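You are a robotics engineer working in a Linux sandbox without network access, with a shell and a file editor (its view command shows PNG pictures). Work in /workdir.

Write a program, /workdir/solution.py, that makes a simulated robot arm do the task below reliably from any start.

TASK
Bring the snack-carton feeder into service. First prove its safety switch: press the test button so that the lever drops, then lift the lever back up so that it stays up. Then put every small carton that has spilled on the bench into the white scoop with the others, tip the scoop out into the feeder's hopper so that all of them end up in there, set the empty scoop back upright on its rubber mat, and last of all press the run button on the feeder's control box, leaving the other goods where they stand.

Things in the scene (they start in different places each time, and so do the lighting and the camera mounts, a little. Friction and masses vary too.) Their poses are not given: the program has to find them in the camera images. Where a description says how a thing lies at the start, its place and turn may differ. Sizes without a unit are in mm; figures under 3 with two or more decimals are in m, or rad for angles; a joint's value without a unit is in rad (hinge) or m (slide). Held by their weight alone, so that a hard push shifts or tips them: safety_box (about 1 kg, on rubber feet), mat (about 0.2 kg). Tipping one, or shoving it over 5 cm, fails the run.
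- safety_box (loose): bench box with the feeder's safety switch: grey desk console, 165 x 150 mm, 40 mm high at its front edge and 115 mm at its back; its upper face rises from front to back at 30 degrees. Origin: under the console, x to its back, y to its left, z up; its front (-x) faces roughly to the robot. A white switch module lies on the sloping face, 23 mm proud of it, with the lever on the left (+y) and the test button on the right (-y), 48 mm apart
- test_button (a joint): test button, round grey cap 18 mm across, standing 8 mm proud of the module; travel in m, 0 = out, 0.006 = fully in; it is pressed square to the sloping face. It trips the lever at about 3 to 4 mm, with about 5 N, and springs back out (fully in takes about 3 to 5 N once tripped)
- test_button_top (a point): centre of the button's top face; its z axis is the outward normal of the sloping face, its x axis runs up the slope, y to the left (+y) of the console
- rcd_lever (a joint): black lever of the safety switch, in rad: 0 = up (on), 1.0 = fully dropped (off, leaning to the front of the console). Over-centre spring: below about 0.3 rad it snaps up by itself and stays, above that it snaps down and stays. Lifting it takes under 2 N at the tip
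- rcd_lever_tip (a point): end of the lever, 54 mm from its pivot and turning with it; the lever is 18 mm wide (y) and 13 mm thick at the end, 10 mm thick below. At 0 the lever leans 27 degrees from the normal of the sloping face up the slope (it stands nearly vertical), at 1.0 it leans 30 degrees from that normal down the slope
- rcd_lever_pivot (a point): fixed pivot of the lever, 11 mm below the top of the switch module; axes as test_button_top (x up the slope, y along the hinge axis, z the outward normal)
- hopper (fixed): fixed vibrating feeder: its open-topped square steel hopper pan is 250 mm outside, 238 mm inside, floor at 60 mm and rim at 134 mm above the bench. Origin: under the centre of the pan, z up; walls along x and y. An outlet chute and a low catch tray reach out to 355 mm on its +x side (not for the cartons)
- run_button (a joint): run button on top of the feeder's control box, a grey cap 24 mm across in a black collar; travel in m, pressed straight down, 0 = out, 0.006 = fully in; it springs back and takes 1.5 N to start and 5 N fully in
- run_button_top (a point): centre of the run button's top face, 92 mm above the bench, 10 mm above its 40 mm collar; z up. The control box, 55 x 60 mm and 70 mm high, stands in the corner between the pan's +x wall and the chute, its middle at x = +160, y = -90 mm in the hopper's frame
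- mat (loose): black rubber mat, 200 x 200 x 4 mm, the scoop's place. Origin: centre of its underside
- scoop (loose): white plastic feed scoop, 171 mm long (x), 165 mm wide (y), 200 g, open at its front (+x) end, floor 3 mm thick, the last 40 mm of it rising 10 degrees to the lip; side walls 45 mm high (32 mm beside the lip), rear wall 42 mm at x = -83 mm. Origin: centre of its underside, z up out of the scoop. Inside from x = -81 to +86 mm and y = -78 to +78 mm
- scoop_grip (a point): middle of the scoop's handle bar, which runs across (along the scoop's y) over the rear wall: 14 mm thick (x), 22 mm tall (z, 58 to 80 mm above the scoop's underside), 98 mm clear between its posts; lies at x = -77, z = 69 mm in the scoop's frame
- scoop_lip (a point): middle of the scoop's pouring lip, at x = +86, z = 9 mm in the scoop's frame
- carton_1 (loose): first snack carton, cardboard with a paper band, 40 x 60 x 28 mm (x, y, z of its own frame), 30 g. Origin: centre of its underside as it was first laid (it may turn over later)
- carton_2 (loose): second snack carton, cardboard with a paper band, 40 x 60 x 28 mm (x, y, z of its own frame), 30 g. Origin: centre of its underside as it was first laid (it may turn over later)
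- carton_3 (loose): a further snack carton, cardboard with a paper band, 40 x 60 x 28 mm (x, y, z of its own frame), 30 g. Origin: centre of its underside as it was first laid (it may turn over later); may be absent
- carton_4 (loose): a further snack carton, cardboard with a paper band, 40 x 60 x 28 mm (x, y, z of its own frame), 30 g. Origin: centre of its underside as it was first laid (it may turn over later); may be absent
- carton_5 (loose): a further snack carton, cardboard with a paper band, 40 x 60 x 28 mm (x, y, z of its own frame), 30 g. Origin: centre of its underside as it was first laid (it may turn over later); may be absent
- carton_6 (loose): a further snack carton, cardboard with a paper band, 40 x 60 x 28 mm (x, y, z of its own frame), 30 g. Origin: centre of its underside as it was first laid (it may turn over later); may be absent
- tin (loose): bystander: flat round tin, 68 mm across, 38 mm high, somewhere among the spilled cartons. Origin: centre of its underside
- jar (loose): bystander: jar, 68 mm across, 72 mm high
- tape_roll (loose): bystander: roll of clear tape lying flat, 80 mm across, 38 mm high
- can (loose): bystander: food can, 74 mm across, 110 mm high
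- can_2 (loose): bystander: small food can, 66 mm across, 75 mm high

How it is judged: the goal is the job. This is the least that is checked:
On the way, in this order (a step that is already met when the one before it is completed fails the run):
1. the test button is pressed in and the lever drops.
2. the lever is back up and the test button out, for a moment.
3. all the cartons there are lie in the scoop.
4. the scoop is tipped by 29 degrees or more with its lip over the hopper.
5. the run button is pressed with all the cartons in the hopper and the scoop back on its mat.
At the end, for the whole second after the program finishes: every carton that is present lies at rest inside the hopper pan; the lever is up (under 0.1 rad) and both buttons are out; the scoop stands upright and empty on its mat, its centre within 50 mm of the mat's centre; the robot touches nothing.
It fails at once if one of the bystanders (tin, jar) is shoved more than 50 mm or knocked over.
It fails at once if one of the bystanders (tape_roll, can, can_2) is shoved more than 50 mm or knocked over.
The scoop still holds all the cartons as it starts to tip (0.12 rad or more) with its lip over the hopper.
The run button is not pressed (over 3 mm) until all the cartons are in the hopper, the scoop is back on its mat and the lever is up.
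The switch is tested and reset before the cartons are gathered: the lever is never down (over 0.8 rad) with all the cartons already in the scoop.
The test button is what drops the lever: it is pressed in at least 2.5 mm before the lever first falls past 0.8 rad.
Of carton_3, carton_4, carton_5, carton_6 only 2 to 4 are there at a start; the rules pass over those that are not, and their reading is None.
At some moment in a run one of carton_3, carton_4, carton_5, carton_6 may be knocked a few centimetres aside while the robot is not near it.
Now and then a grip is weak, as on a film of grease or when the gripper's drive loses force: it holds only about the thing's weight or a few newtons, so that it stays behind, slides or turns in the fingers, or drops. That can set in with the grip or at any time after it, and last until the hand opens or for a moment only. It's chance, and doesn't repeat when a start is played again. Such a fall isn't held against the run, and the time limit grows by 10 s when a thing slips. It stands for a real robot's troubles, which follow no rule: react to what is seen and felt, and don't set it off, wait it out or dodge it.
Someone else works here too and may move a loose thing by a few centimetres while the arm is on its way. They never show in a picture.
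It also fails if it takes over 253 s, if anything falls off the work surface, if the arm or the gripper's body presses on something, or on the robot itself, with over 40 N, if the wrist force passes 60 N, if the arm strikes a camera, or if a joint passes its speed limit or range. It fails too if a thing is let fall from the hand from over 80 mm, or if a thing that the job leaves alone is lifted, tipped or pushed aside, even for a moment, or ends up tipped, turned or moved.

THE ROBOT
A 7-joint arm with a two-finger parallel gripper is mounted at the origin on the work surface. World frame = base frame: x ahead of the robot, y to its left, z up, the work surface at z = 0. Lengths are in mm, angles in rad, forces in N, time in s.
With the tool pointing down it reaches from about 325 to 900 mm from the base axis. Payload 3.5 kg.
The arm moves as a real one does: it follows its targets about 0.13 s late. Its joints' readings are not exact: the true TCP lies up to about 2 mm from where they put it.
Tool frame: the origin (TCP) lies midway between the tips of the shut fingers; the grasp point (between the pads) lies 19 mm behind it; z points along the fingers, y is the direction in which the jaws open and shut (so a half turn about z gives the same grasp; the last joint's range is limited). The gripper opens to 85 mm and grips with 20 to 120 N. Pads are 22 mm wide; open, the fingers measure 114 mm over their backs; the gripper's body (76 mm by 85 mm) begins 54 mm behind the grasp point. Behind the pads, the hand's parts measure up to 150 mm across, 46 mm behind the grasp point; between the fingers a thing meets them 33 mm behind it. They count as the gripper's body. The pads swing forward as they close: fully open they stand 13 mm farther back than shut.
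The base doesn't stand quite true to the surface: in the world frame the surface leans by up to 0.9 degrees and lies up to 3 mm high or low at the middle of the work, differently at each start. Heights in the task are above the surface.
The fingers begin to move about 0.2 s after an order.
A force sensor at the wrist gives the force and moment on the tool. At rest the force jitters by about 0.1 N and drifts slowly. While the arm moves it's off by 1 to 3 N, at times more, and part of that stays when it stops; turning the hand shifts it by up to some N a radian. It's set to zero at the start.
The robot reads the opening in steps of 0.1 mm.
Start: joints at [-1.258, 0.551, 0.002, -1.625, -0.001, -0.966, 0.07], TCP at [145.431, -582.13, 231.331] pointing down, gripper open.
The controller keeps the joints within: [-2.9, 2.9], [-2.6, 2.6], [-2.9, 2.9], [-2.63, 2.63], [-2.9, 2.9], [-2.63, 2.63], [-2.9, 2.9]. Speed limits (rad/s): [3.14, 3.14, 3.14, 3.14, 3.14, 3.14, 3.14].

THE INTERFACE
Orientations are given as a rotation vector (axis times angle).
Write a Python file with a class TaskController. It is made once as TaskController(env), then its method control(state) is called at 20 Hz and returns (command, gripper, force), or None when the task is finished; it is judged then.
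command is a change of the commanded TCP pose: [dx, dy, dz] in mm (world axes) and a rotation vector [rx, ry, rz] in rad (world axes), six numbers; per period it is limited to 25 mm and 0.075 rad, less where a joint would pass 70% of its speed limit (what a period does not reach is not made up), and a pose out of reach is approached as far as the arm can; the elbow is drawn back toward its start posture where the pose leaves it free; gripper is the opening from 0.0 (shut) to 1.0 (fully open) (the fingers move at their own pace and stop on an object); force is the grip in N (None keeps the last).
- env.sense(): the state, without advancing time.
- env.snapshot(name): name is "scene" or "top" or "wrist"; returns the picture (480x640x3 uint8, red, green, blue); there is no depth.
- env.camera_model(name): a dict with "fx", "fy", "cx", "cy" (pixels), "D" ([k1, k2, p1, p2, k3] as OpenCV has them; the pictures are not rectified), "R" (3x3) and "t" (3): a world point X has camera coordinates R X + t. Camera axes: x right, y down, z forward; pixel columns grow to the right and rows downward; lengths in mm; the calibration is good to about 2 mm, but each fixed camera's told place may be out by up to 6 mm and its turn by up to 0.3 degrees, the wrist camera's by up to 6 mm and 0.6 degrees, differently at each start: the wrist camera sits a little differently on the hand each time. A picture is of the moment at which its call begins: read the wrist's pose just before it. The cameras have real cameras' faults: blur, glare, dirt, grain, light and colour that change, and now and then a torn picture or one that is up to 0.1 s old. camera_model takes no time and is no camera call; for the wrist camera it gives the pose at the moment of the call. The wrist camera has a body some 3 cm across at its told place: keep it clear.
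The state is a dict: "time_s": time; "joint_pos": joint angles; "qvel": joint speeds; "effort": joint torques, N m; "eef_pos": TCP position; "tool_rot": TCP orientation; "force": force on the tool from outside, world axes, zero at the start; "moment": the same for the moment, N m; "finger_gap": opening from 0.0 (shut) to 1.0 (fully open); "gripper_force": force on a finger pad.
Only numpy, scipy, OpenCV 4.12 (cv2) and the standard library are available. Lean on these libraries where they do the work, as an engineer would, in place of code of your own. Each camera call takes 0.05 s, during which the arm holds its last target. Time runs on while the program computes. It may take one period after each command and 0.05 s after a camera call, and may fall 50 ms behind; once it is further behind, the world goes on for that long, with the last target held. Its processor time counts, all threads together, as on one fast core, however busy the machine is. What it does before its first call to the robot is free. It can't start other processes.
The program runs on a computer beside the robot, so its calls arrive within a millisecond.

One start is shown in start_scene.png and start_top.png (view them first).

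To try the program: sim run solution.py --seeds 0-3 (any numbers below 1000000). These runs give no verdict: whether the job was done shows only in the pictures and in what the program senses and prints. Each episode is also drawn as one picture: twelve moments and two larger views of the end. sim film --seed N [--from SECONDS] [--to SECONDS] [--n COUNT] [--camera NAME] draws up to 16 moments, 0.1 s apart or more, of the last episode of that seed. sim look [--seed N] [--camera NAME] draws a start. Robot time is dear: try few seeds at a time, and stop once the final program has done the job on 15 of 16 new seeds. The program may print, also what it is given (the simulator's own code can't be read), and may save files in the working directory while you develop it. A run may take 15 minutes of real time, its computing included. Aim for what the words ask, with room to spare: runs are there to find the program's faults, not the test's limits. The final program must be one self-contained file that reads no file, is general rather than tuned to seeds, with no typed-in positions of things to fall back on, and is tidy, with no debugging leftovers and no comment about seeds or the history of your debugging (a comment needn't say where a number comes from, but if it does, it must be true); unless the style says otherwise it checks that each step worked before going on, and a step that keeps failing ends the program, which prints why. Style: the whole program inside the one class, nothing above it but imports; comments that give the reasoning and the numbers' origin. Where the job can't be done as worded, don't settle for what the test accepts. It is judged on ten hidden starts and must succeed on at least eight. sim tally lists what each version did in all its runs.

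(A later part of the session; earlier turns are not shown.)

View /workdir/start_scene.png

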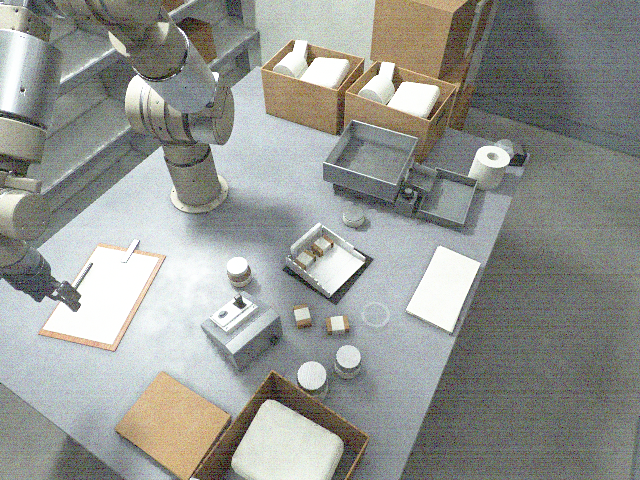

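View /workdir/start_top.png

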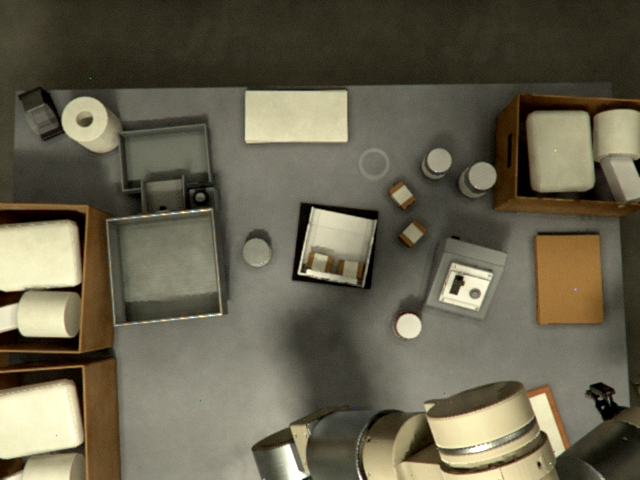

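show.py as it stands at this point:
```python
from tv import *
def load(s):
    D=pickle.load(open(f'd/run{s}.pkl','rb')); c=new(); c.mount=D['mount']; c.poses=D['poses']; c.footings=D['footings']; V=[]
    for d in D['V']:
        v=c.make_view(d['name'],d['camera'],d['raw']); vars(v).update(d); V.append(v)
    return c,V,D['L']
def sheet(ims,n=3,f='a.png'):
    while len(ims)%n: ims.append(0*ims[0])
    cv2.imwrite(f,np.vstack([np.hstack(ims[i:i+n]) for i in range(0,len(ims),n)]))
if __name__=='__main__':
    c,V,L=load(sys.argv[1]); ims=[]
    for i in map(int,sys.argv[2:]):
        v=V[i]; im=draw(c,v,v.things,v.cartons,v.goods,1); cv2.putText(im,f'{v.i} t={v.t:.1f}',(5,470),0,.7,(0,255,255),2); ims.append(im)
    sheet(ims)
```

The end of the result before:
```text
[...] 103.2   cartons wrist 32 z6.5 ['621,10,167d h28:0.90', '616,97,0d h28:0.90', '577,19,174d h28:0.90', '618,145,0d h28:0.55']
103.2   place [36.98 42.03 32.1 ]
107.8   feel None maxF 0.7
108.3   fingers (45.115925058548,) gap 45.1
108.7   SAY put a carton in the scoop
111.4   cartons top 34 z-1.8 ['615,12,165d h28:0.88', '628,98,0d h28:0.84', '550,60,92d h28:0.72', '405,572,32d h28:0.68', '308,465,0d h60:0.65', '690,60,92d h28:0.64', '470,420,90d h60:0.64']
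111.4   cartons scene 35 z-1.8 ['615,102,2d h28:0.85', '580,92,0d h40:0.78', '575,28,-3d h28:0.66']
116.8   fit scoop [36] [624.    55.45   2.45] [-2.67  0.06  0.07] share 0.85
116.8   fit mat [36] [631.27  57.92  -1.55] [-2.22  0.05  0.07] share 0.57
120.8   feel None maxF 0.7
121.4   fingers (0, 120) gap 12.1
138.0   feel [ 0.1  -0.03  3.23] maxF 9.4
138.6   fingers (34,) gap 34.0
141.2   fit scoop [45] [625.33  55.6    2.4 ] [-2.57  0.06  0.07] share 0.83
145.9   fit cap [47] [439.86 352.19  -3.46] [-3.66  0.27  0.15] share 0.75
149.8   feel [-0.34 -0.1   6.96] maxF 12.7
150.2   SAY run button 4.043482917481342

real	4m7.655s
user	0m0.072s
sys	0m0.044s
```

```bash
cd /workdir; python3 show.py 1 5 7 8 16 19 21 25 32 36 37 38 39 40 41 42 45 46 47
```

View /workdir/a.png

View /workdir/pics/film_17_1.png

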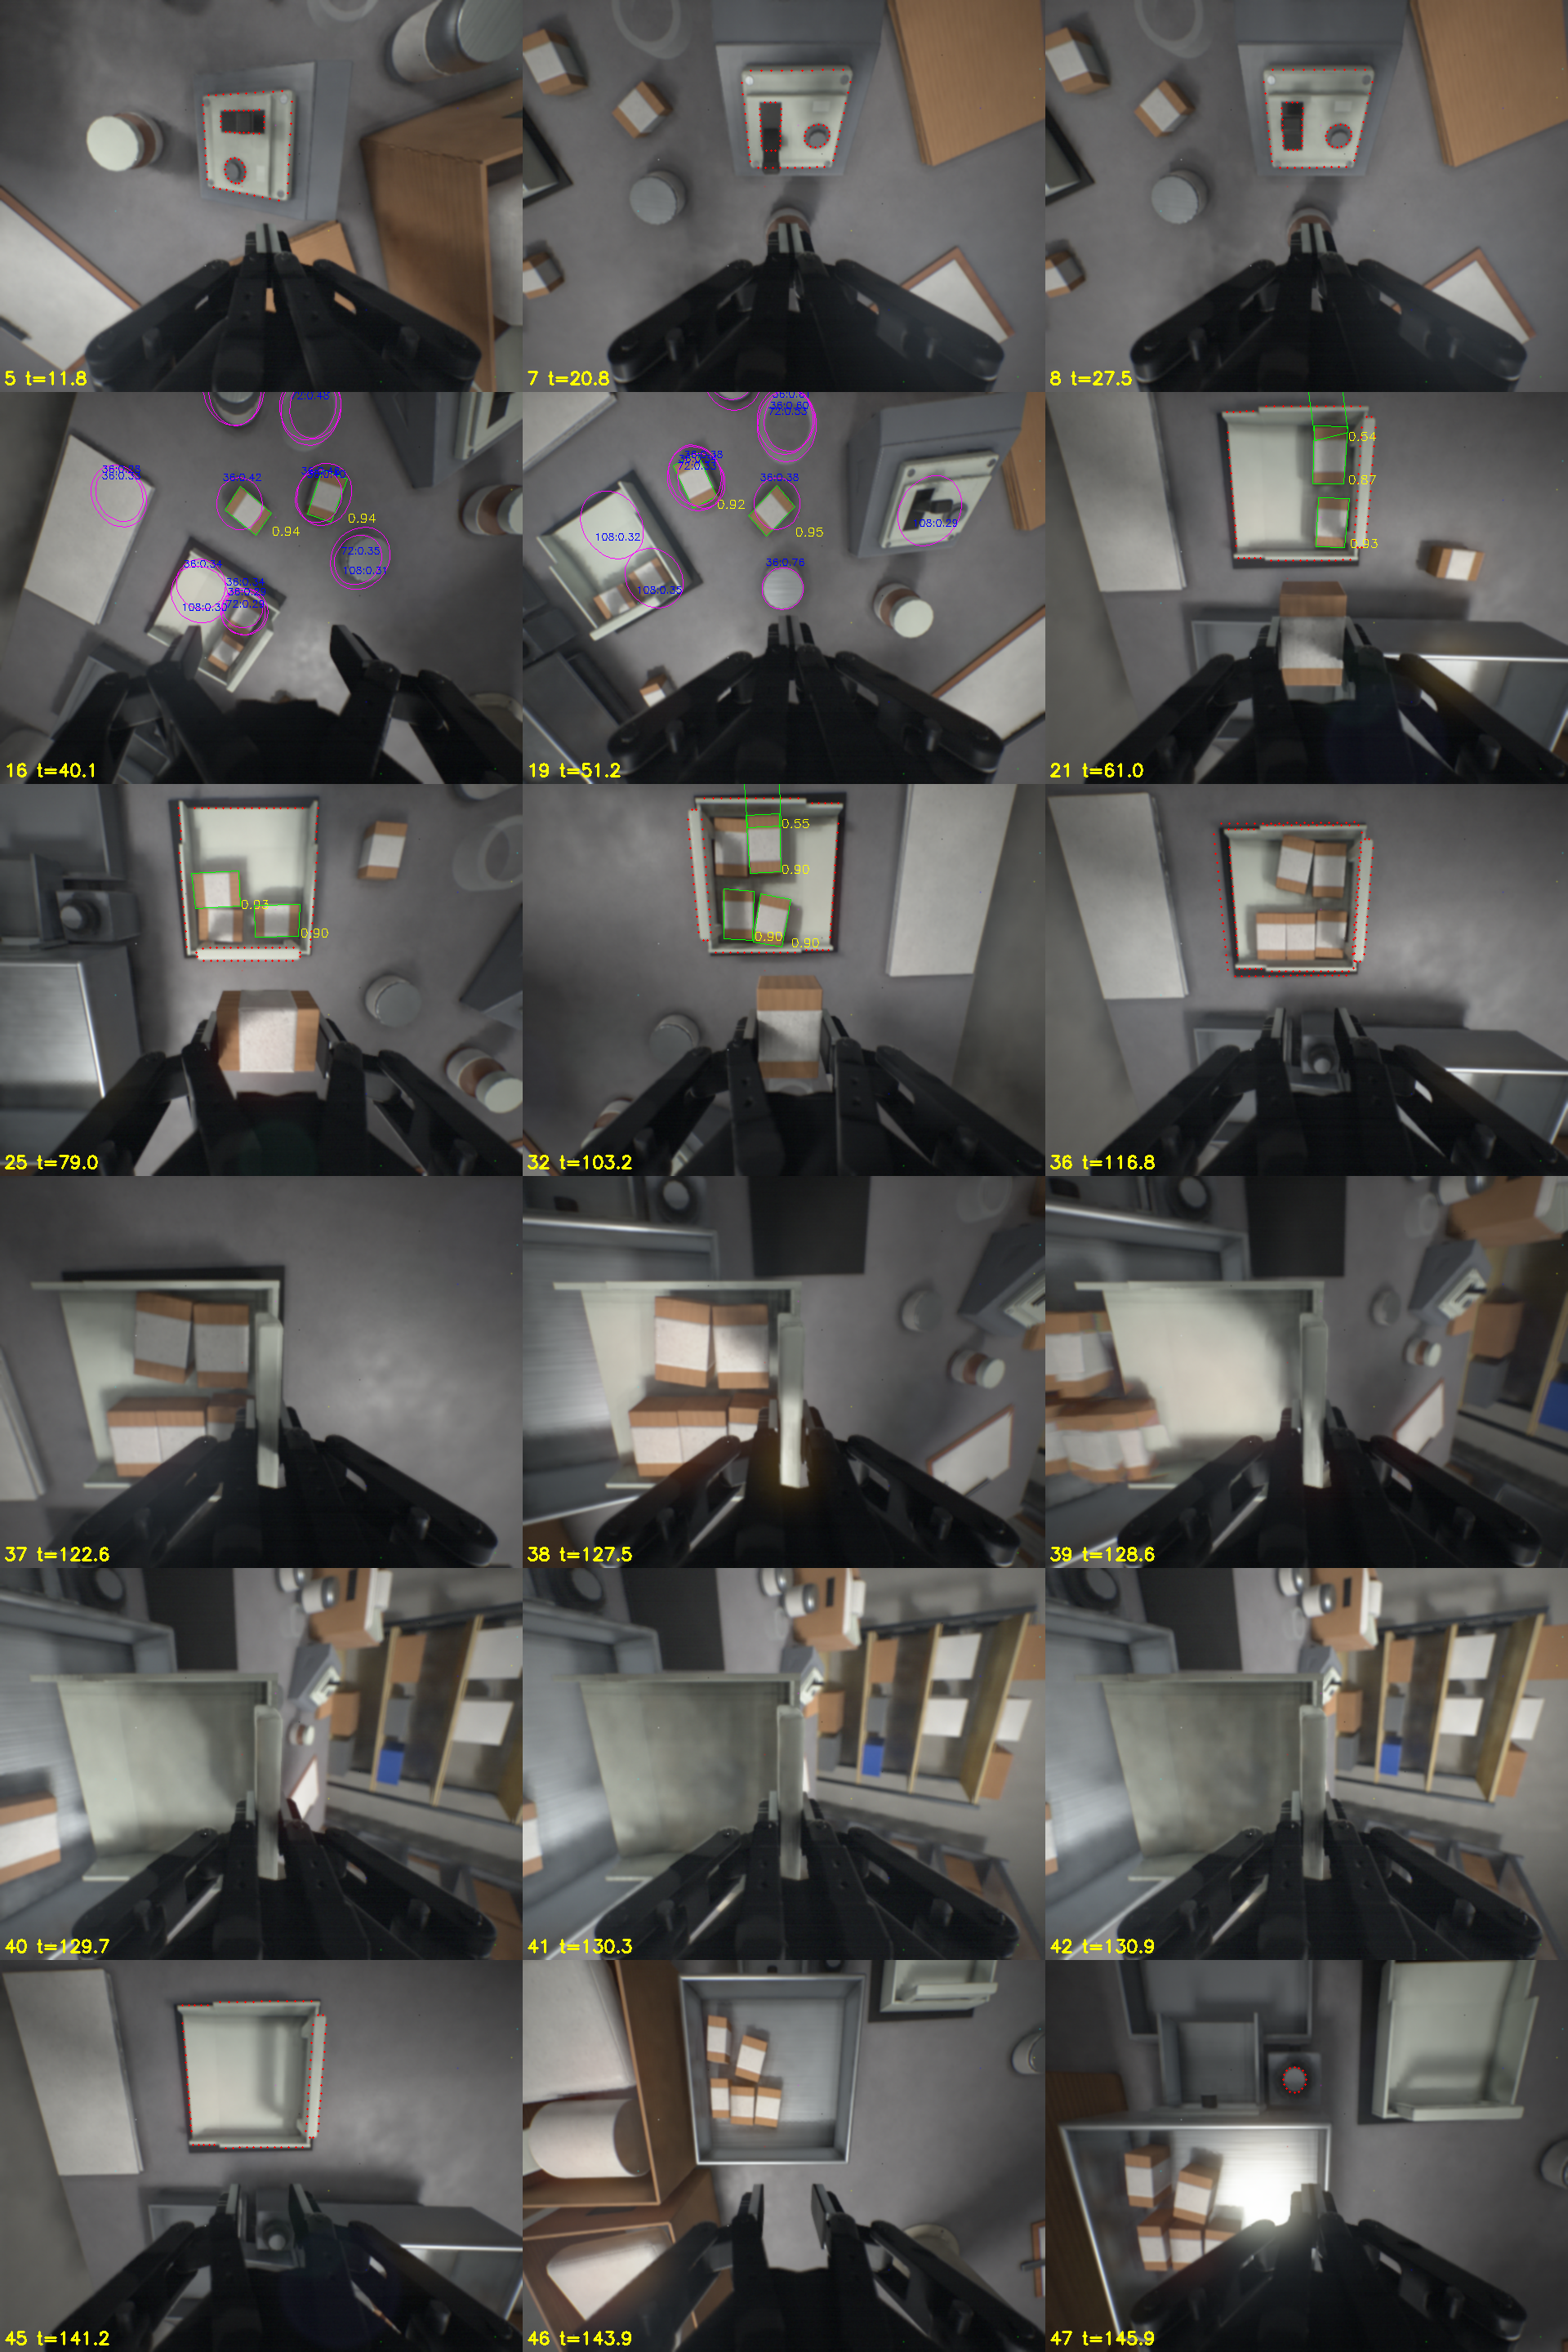

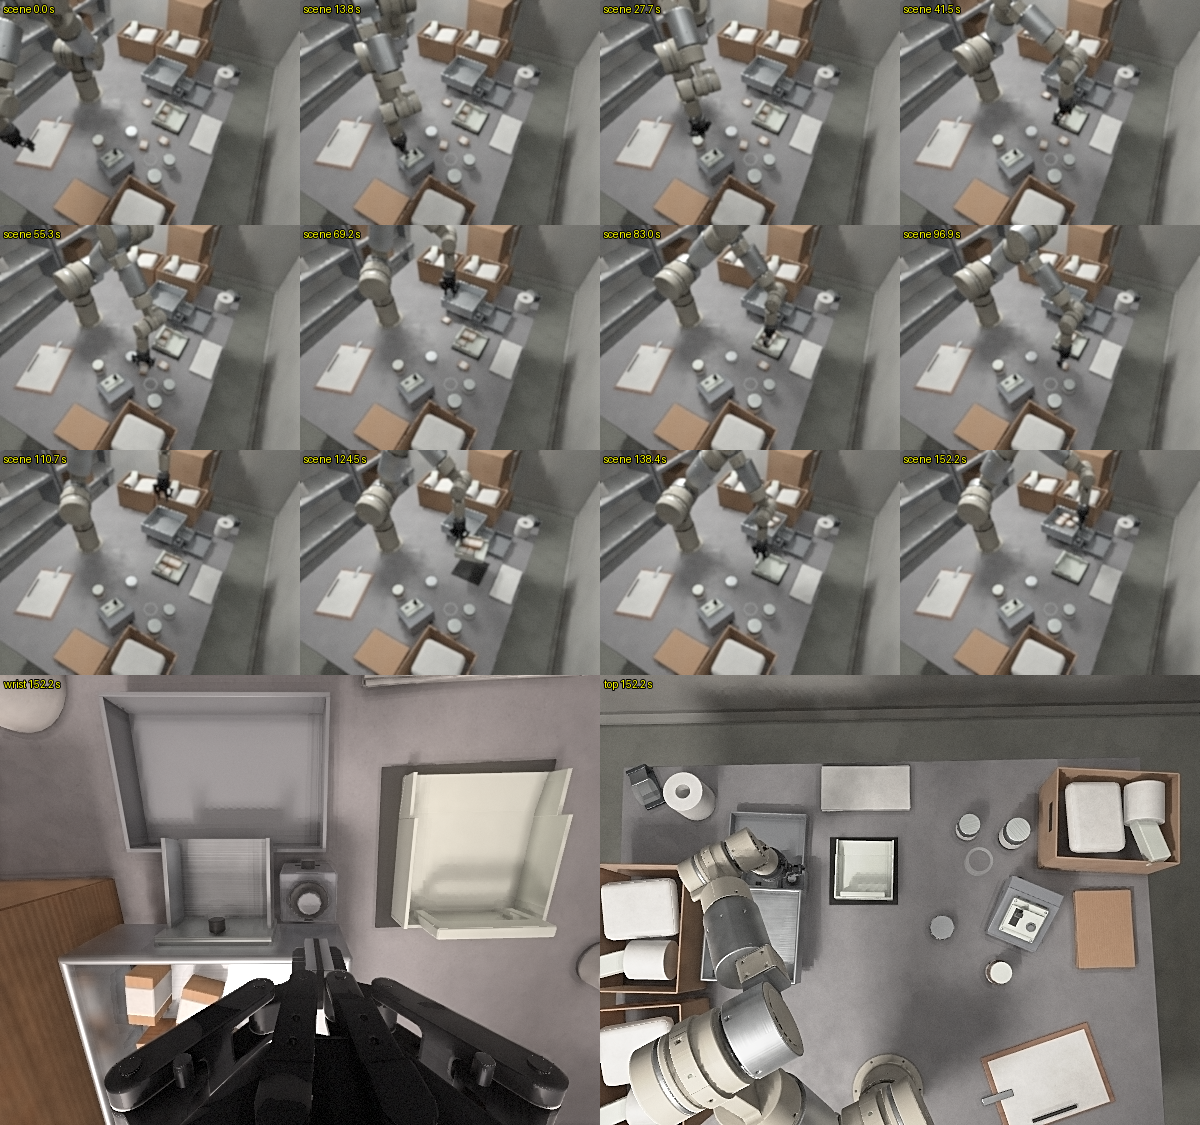

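```bash
cd /workdir; cat > tr.py <<'E'
import pickle,sys,numpy as np
from scipy.spatial.transform import Rotation as R
np.set_printoptions(precision=2,suppress=True,linewidth=170)
L=pickle.load(open(f'd/run{sys.argv[1]}.pkl','rb'))['L']
for a in sys.argv[2:]:
    t0,t1,k=map(float,a.split(','));print()
    for s,p,o in [l for l in L if t0<=l[0]['time_s']<=t1][::int(k)]:
        print('%.2f'%s['time_s'],s['eef_pos'].round(1),'F',s['force'].round(1),'Mt',R.from_rotvec(s['tool_rot']).inv().apply(s['moment']),'gap %.1f/%d gf %.1f'%(s['finger_gap']*85,o,s['gripper_force']))
Q=np.array([l[0]['joint_pos'] for l in L]);print(Q.min(0),Q.max(0))
E
python3 tr.py 1 14.6,16.6,2 46.4,47.7,1 57.3,58.4,3 148.3,150,2 120.8,138.6,6
```

```text

14.62 [ 435.6 -392.7  107.5] F [-0.3  1.8 -0. ] Mt [-0.    0.02 -0.02] gap 0.0/0 gf 0.0
14.72 [ 435.9 -392.8  106.9] F [-0.4  1.7  0.1] Mt [ 0.    0.02 -0.02] gap 0.0/0 gf 0.0
14.82 [ 436.1 -392.9  106.4] F [-0.3  1.5  0.2] Mt [-0.    0.02 -0.02] gap 0.0/0 gf 0.0
14.93 [ 436.4 -393.   105.9] F [-0.4  1.6  0.1] Mt [ 0.    0.02 -0.02] gap 0.0/0 gf 0.0
15.03 [ 436.7 -393.1  105.4] F [-0.3  1.4  0.1] Mt [-0.    0.02 -0.02] gap 0.0/0 gf 0.0
15.12 [ 436.9 -393.3  104.8] F [-0.4  1.5  0.2] Mt [ 0.    0.02 -0.02] gap 0.0/0 gf 0.0
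15.22 [ 437.1 -393.4  104.4] F [-0.5  1.8  1.1] Mt [ 0.05  0.04 -0.02] gap -0.0/0 gf 0.5
15.32 [ 437.4 -393.5  103.9] F [-0.6  1.9  1.1] Mt [ 0.08  0.05 -0.03] gap -0.0/0 gf 0.6
15.43 [ 437.6 -393.6  103.4] F [-0.5  1.8  1.6] Mt [ 0.08  0.04 -0.02] gap -0.0/0 gf 0.7
15.53 [ 437.9 -393.7  102.9] F [-1.   2.4  3.1] Mt [ 0.17  0.1  -0.03] gap -0.0/0 gf 1.6
15.62 [ 438.1 -393.8  102.5] F [-1.4  2.7  3.9] Mt [ 0.26  0.14 -0.02] gap -0.0/0 gf 2.1
15.72 [ 438.4 -394.   101.9] F [-1.3  2.4  3.6] Mt [ 0.24  0.1  -0.03] gap -0.0/0 gf 1.9
15.82 [ 438.7 -394.1  101.2] F [-1.2  2.5  2.7] Mt [ 0.19  0.07 -0.03] gap -0.0/0 gf 1.5
15.93 [ 439.1 -394.2  100.6] F [-1.2  2.3  2.1] Mt [ 0.14  0.04 -0.02] gap -0.0/0 gf 1.2
16.02 [ 439.3 -394.4  100.1] F [-1.3  2.2  2.6] Mt [ 0.15  0.04 -0.02] gap -0.0/0 gf 1.2
16.12 [ 439.5 -394.5   99.6] F [-1.3  2.1  2.6] Mt [ 0.16  0.05 -0.02] gap -0.0/0 gf 1.3
16.23 [ 439.8 -394.6   99.2] F [-1.5  2.2  2.9] Mt [ 0.17  0.04 -0.02] gap -0.0/0 gf 1.4
16.32 [ 439.9 -394.7   98.9] F [-1.8  3.2  6.3] Mt [ 0.37  0.16 -0.03] gap -0.0/0 gf 3.2
16.43 [ 440.  -394.7   98.7] F [-2.6  3.9  9.8] Mt [ 0.58  0.29 -0.03] gap -0.0/0 gf 5.1
16.52 [ 439.9 -394.7   98.8] F [-2.3  3.7  7.6] Mt [ 0.47  0.26 -0.03] gap -0.0/0 gf 4.0

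46.42 [ 653.8 -125.     5.6] F [0.4 1.2 0.2] Mt [ 0.01  0.01 -0.01] gap 60.0/0 gf 0.0
46.48 [ 653.9 -125.     5.7] F [0.4 0.8 0.4] Mt [ 0.01  0.01 -0.02] gap 54.2/0 gf 0.0
46.52 [ 653.9 -125.     5.8] F [0.2 0.9 0.4] Mt [ 0.01  0.01 -0.02] gap 46.9/0 gf 0.0
46.58 [ 654.  -125.     5.8] F [ 0.4  2.4 11. ] Mt [ 0.27  0.04 -0.02] gap 39.4/0 gf 8.5
46.62 [ 654.5 -125.1    6.3] F [-0.   0.9  0.9] Mt [ 0.01 -0.03 -0.02] gap 39.1/0 gf 30.8
46.67 [ 654.2 -125.     5.9] F [ 0.4  2.3 13.4] Mt [ 0.41 -0.04 -0.02] gap 39.1/0 gf 32.6
46.73 [ 654.2 -125.     6. ] F [0.1 0.9 0.6] Mt [ 0.02 -0.03 -0.02] gap 39.1/0 gf 30.9
46.77 [ 654.2 -125.     5.9] F [0.2 1.2 2.9] Mt [ 0.07 -0.05 -0.01] gap 39.1/0 gf 31.2
46.83 [ 654.1 -125.     5.8] F [0.6 1.1 0.2] Mt [ 0.    0.01 -0.02] gap 39.6/0 gf 10.5
46.88 [ 653.9 -124.9    5.6] F [0.9 1.  0.2] Mt [ 0.    0.05 -0.01] gap 39.7/0 gf 1.8
46.92 [ 653.1 -124.8    5.9] F [ 0.4  1.1 -0.3] Mt [-0.    0.03 -0.02] gap 39.7/0 gf 1.7
46.98 [ 652.  -124.5    7.7] F [-0.   1.1 -0.7] Mt [ 0.    0.01 -0.01] gap 39.7/0 gf 1.5
47.02 [ 651.6 -124.5   12.2] F [-0.3  1.2 -0.7] Mt [ 0.03 -0.   -0.02] gap 39.7/0 gf 1.2
47.08 [ 652.  -124.6   19.5] F [ 0.5  1.7 -0.8] Mt [ 0.02  0.   -0.02] gap 39.7/0 gf 0.7
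47.12 [ 652.8 -124.9   28.8] F [ 0.4  1.2 -0.7] Mt [ 0.01  0.02 -0.02] gap 37.8/0 gf 0.0
47.17 [ 653.5 -125.1   39.3] F [ 0.5  1.1 -0.6] Mt [ 0.01  0.01 -0.02] gap 30.0/0 gf 0.0
47.23 [ 654.  -125.4   50.6] F [0.1 1.2 1. ] Mt [ 0.01  0.02 -0.01] gap 22.1/0 gf 0.0
47.27 [ 654.2 -125.6   62. ] F [0.5 1.4 0.6] Mt [ 0.01  0.02 -0.02] gap 14.0/0 gf 0.0
47.33 [ 654.3 -125.7   73.4] F [0.1 1.  1. ] Mt [ 0.01  0.01 -0.01] gap 6.0/0 gf 0.0
47.38 [ 654.5 -125.7   84.6] F [0.6 0.4 1.1] Mt [ 0.01 -0.   -0.01] gap 0.3/0 gf 0.0
47.42 [ 654.7 -125.7   95.2] F [0.9 0.7 0.8] Mt [ 0.02  0.01 -0.01] gap 0.0/0 gf 0.0
47.48 [ 654.9 -125.6  104.9] F [0.8 0.8 1.1] Mt [ 0.02  0.01 -0.02] gap 0.0/0 gf 0.0
47.52 [ 655.  -125.7  113.4] F [1.  1.2 1. ] Mt [ 0.01  0.   -0.02] gap 0.0/0 gf 0.0
47.58 [ 655.3 -125.6  120.2] F [0.6 0.5 1.1] Mt [ 0.01  0.01 -0.02] gap 0.0/0 gf 0.0
47.62 [ 655.3 -125.5  124.5] F [0.4 0.8 1.4] Mt [ 0.01  0.02 -0.02] gap 0.0/0 gf 0.0
47.67 [ 654.8 -125.2  126.4] F [0.6 0.8 0.8] Mt [ 0.01  0.02 -0.02] gap 0.0/0 gf 0.0

57.32 [ 561.3 -202.4    5.3] F [ 0.3  0.1 -0.1] Mt [0.   0.01 0.  ] gap 54.2/0 gf 0.0
57.47 [ 562.  -202.7    6.1] F [-0.3  0.1  0.9] Mt [-0.03 -0.03 -0.  ] gap 39.1/0 gf 30.6
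57.62 [ 561.6 -202.5    5.7] F [-0.1  0.1  2. ] Mt [-0.09 -0.05  0.  ] gap 39.1/0 gf 30.8
57.77 [ 561.1 -202.3    6.3] F [ 0.4  0.2 -1. ] Mt [ 0.02  0.01 -0.  ] gap 39.1/0 gf 30.7
57.92 [ 560.1 -201.7   20.3] F [ 0.3  0.3 -1.1] Mt [0.02 0.01 0.  ] gap 39.1/0 gf 30.7
58.07 [ 561.2 -202.3   50.2] F [-0.2 -0.  -0.2] Mt [ 0.01  0.01 -0.  ] gap 39.1/0 gf 30.7
58.22 [ 561.7 -202.6   83.9] F [-0.6  0.5 -0.1] Mt [ 0.01 -0.    0.01] gap 39.1/0 gf 30.7
58.37 [ 562.2 -202.8  112.7] F [0.1 0.2 1.1] Mt [ 0.   -0.01 -0.  ] gap 39.1/0 gf 30.7

148.30 [593.8 251.8  91.3] F [0.6 1.1 0.7] Mt [ 0.02  0.02 -0.01] gap 0.0/0 gf 0.0
148.40 [593.8 251.7  91.1] F [0.6 1.2 0.4] Mt [ 0.01  0.01 -0.01] gap 0.0/0 gf 0.0
148.50 [594.1 251.9  91.1] F [0.5 1.3 0.6] Mt [ 0.02  0.02 -0.02] gap 0.0/0 gf 0.0
148.60 [594.  251.9  90.3] F [0.5 1.  0.3] Mt [ 0.01  0.02 -0.02] gap 0.0/0 gf 0.0
148.70 [593.9 251.8  89.6] F [0.6 1.1 1.5] Mt [ 0.03 -0.01 -0.02] gap 0.0/0 gf 0.7
148.80 [593.9 251.8  89.1] F [-0.   1.2  1.8] Mt [ 0.01 -0.06 -0.02] gap 0.0/0 gf 0.8
148.90 [593.9 251.8  88.5] F [0.1 1.3 2.3] Mt [ 0.02 -0.08 -0.02] gap 0.0/0 gf 1.0
149.00 [593.9 251.8  87.9] F [0.1 1.2 2.7] Mt [ 0.02 -0.1  -0.02] gap 0.0/0 gf 1.2
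149.10 [593.9 251.8  87.2] F [0.1 1.3 3.1] Mt [ 0.02 -0.12 -0.02] gap 0.0/0 gf 1.3
149.20 [593.9 251.8  86.6] F [-0.1  1.1  3.5] Mt [ 0.02 -0.14 -0.02] gap 0.0/0 gf 1.5
149.30 [593.9 251.8  86.1] F [-0.2  1.3  3.9] Mt [ 0.02 -0.18 -0.01] gap 0.0/0 gf 1.7
149.40 [593.9 251.8  85.5] F [-0.5  1.2  4.4] Mt [ 0.01 -0.21 -0.02] gap 0.0/0 gf 1.9
149.50 [593.9 251.8  84.9] F [-0.6  1.   4.7] Mt [ 0.01 -0.25 -0.02] gap 0.0/0 gf 2.0
149.60 [593.9 251.8  84.3] F [-0.8  1.2  5. ] Mt [ 0.   -0.28 -0.02] gap 0.0/0 gf 2.2
149.70 [593.9 251.8  83.7] F [-1.1  1.2  5.3] Mt [-0.02 -0.33 -0.02] gap 0.0/0 gf 2.4
149.80 [593.9 251.8  83.5] F [-2.3  1.1 10.1] Mt [-0.02 -0.59 -0.01] gap 0.0/0 gf 4.7
149.90 [593.9 251.8  83.5] F [-2.8  1.1 12.3] Mt [-0.01 -0.72 -0.02] gap 0.0/0 gf 6.0
150.00 [593.8 251.8  83.7] F [-0.3  0.9  4.7] Mt [ 0.   -0.13 -0.01] gap 0.0/0 gf 2.4

120.80 [546.7  58.9  52.4] F [0.2 0.1 0. ] Mt [-0. -0.  0.] gap 34.0/34 gf 0.0
121.10 [546.9  58.9  52.1] F [ 0.4 -0.1  0.2] Mt [ 0.01 -0.   -0.01] gap 28.1/0 gf 0.0
121.40 [547.3  59.   52.6] F [0.7 0.5 2.9] Mt [-0.12 -0.1  -0.01] gap 12.1/0 gf 117.7
121.70 [545.8  58.9  57.9] F [ 0.7  0.1 -3. ] Mt [-0.16 -0.    0.01] gap 12.1/0 gf 117.0
122.00 [547.1  58.9  67.7] F [-0.1 -0.4 -3.2] Mt [-0.21  0.04  0.  ] gap 12.1/0 gf 117.1
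122.30 [547.3  59.   67.4] F [ 0.1 -0.2 -3. ] Mt [-0.19  0.01 -0.01] gap 12.1/0 gf 117.0
122.60 [546.8  58.9  67.4] F [-0.  -0.3 -3. ] Mt [-0.19  0.03  0.01] gap 12.1/0 gf 117.1
123.05 [546.4  59.1  76.3] F [ 0.1 -0.  -3.8] Mt [-0.21  0.01  0.  ] gap 12.1/0 gf 117.1
123.35 [545.5  59.  120.3] F [ 0.3 -0.4 -3.8] Mt [-0.26  0.03  0.01] gap 12.1/0 gf 117.1
123.65 [545.1  59.2 170.5] F [ 0.3 -0.1 -2.2] Mt [-0.26  0.01 -0.  ] gap 12.1/0 gf 117.1
123.95 [544.7  59.2 196.2] F [ 0.   0.3 -2.4] Mt [-0.26 -0.01  0.01] gap 12.1/0 gf 117.1
124.25 [540.   62.9 196.2] F [ 0.7 -0.6 -2.9] Mt [-0.29  0.04  0.01] gap 12.1/0 gf 117.2
124.55 [529.4  72.9 196.8] F [ 0.4 -0.2 -2.7] Mt [-0.27  0.02 -0.01] gap 12.1/0 gf 117.1
124.85 [513.3  87.9 196.9] F [ 0.7  0.1 -2.2] Mt [-0.26  0.   -0.  ] gap 12.1/0 gf 117.1
125.15 [494.1 105.8 196.9] F [ 0.7  0.4 -3.4] Mt [-0.26  0.   -0.  ] gap 12.1/0 gf 117.1
125.45 [474.1 124.3 197. ] F [ 0.2  1.1 -3. ] Mt [-0.25  0.01 -0.01] gap 12.1/0 gf 117.1
125.75 [455.5 141.4 197. ] F [ 0.9  1.  -2.5] Mt [-0.26  0.02 -0.02] gap 12.1/0 gf 117.1
126.05 [440.3 155.5 197. ] F [ 1.   1.7 -3. ] Mt [-0.26  0.01 -0.03] gap 12.1/0 gf 117.1
126.35 [430.4 165.2 196.9] F [ 0.6  1.2 -2.9] Mt [-0.28 -0.01 -0.03] gap 12.1/0 gf 117.1
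126.65 [426.7 168.4 196.7] F [ 0.6  0.5 -3. ] Mt [-0.28  0.   -0.02] gap 12.1/0 gf 117.1
126.95 [427.  175.1 204. ] F [ 0.7  1.1 -3. ] Mt [-0.11  0.01 -0.03] gap 12.1/0 gf 117.2
127.25 [427.6 185.2 215. ] F [ 0.1  1.4 -2.7] Mt [ 0.14  0.03 -0.01] gap 12.1/0 gf 117.0
127.70 [428.  190.2 223.4] F [ 0.8  1.2 -3.1] Mt [ 0.29  0.02 -0.02] gap 12.1/0 gf 117.0
128.00 [428.9 195.8 226.2] F [ 0.7  0.8 -3.7] Mt [ 0.35  0.02 -0.01] gap 12.1/0 gf 117.0
128.30 [429.8 214.3 229.5] F [ 0.6  0.8 -2.4] Mt [ 0.5   0.03 -0.01] gap 12.1/0 gf 117.2
128.75 [430.6 227.3 233.8] F [ 0.8  1.2 -1.3] Mt [ 0.6   0.02 -0.02] gap 12.1/0 gf 122.1
129.05 [431.2 231.  239.7] F [ 0.5  1.3 -1.5] Mt [ 0.66  0.01 -0.01] gap 12.1/0 gf 122.1
129.35 [431.8 243.9 250.3] F [ 1.   1.8 -2. ] Mt [ 0.81  0.01 -0.01] gap 12.1/0 gf 122.2
129.65 [432.3 255.7 260.1] F [ 0.3  1.9 -2.2] Mt [ 0.93  0.01 -0.01] gap 12.1/0 gf 122.2
130.10 [432.9 257.2 274.8] F [ 0.4  1.1 -2.1] Mt [ 0.96  0.02 -0.01] gap 12.1/0 gf 122.2
130.55 [432.8 260.9 300.3] F [ 0.4  1.4 -1.9] Mt [ 1.03  0.02 -0.01] gap 12.1/0 gf 122.2
130.85 [432.8 260.9 301.1] F [ 0.5  1.7 -2.4] Mt [ 1.06  0.01 -0.01] gap 12.1/0 gf 122.2
131.60 [433.  260.7 297.8] F [ 0.8  1.8 -2.7] Mt [ 1.08  0.03 -0.01] gap 12.1/0 gf 122.3
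131.90 [431.5 244.4 287.2] F [ 0.6  1.7 -1.9] Mt [ 0.96  0.01 -0.01] gap 12.1/0 gf 122.3
132.20 [429.7 213.3 267.7] F [ 0.7  1.2 -1.4] Mt [ 0.71  0.01 -0.01] gap 12.1/0 gf 122.2
132.50 [427.1 177.6 244.9] F [ 0.7  1.5 -2.4] Mt [ 0.39  0.   -0.02] gap 12.1/0 gf 122.1
132.80 [424.8 146.8 225.5] F [ 0.8  0.4 -1.4] Mt [ 0.05  0.   -0.02] gap 12.1/0 gf 122.1
133.10 [424.3 132.9 216.2] F [ 0.3  0.3 -1.4] Mt [-0.14 -0.02 -0.02] gap 12.1/0 gf 122.1
133.40 [432.6 130.5 212.2] F [ 0.1  1.2 -1.7] Mt [-0.07 -0.03 -0.02] gap 12.1/0 gf 122.1
133.70 [455.1 116.6 208.9] F [ 0.1  0.6 -1.6] Mt [-0.08 -0.02 -0.02] gap 12.1/0 gf 122.1
134.00 [484.3  98.7 204.6] F [ 0.4  0.5 -1.3] Mt [-0.1  -0.03 -0.01] gap 12.1/0 gf 122.1
134.30 [513.6  80.1 200.2] F [-0.3 -0.5 -1.7] Mt [-0.12 -0.02 -0.  ] gap 12.1/0 gf 122.1
134.60 [535.8  65.9 196.8] F [ 0.5  0.2 -1. ] Mt [-0.13  0.01  0.01] gap 12.1/0 gf 122.1
134.90 [544.1  59.9 195.1] F [-0.2 -0.  -0.6] Mt [-0.17  0.02  0.01] gap 12.1/0 gf 122.1
135.20 [545.6  59.3 156.5] F [-0.  -0.3 -0.9] Mt [-0.14 -0.01  0.01] gap 12.1/0 gf 122.1
135.50 [546.1  58.6  92.3] F [-0.3 -0.4 -1.6] Mt [-0.09  0.    0.  ] gap 12.1/0 gf 122.1
135.80 [547.   58.8  64.6] F [-0.  -0.1 -1.7] Mt [-0.1 -0.  -0. ] gap 12.1/0 gf 122.1
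136.10 [547.7  59.2  65.1] F [-0.1 -0.3 -1.4] Mt [-0.09  0.   -0.  ] gap 12.1/0 gf 122.1
136.40 [547.4  59.   64.7] F [-0.   0.2 -1.6] Mt [-0.09 -0.01 -0.  ] gap 12.1/0 gf 122.1
136.70 [547.5  59.   64.6] F [-0.1  0.  -1.4] Mt [-0.09  0.    0.01] gap 12.1/0 gf 122.1
137.00 [547.5  59.   62.3] F [ 0.1 -0.3 -1.4] Mt [-0.08  0.01 -0.  ] gap 12.1/0 gf 122.1
137.30 [547.4  59.   59.1] F [ 0.2 -0.2 -1.3] Mt [-0.08 -0.    0.  ] gap 12.1/0 gf 122.1
137.60 [547.2  59.   56. ] F [-0.1 -0.  -1.3] Mt [-0.09 -0.    0.01] gap 12.1/0 gf 122.1
137.90 [547.2  59.   53.1] F [ 0.4  0.2 -1.3] Mt [-0.08  0.   -0.  ] gap 12.1/0 gf 122.1
138.20 [547.3  59.   52.7] F [-0.8  0.9  7. ] Mt [-0.38 -0.19  0.03] gap 12.1/34 gf 123.8
138.50 [547.2  58.9  52.5] F [ 0.  -0.1  0.4] Mt [ 0.01  0.   -0.  ] gap 34.0/34 gf 0.0
[-1.26  0.24 -0.4  -2.2  -0.49 -1.82 -1.82] [ 1.    0.93  0.41 -1.17  0.32 -0.18  2.11]
```

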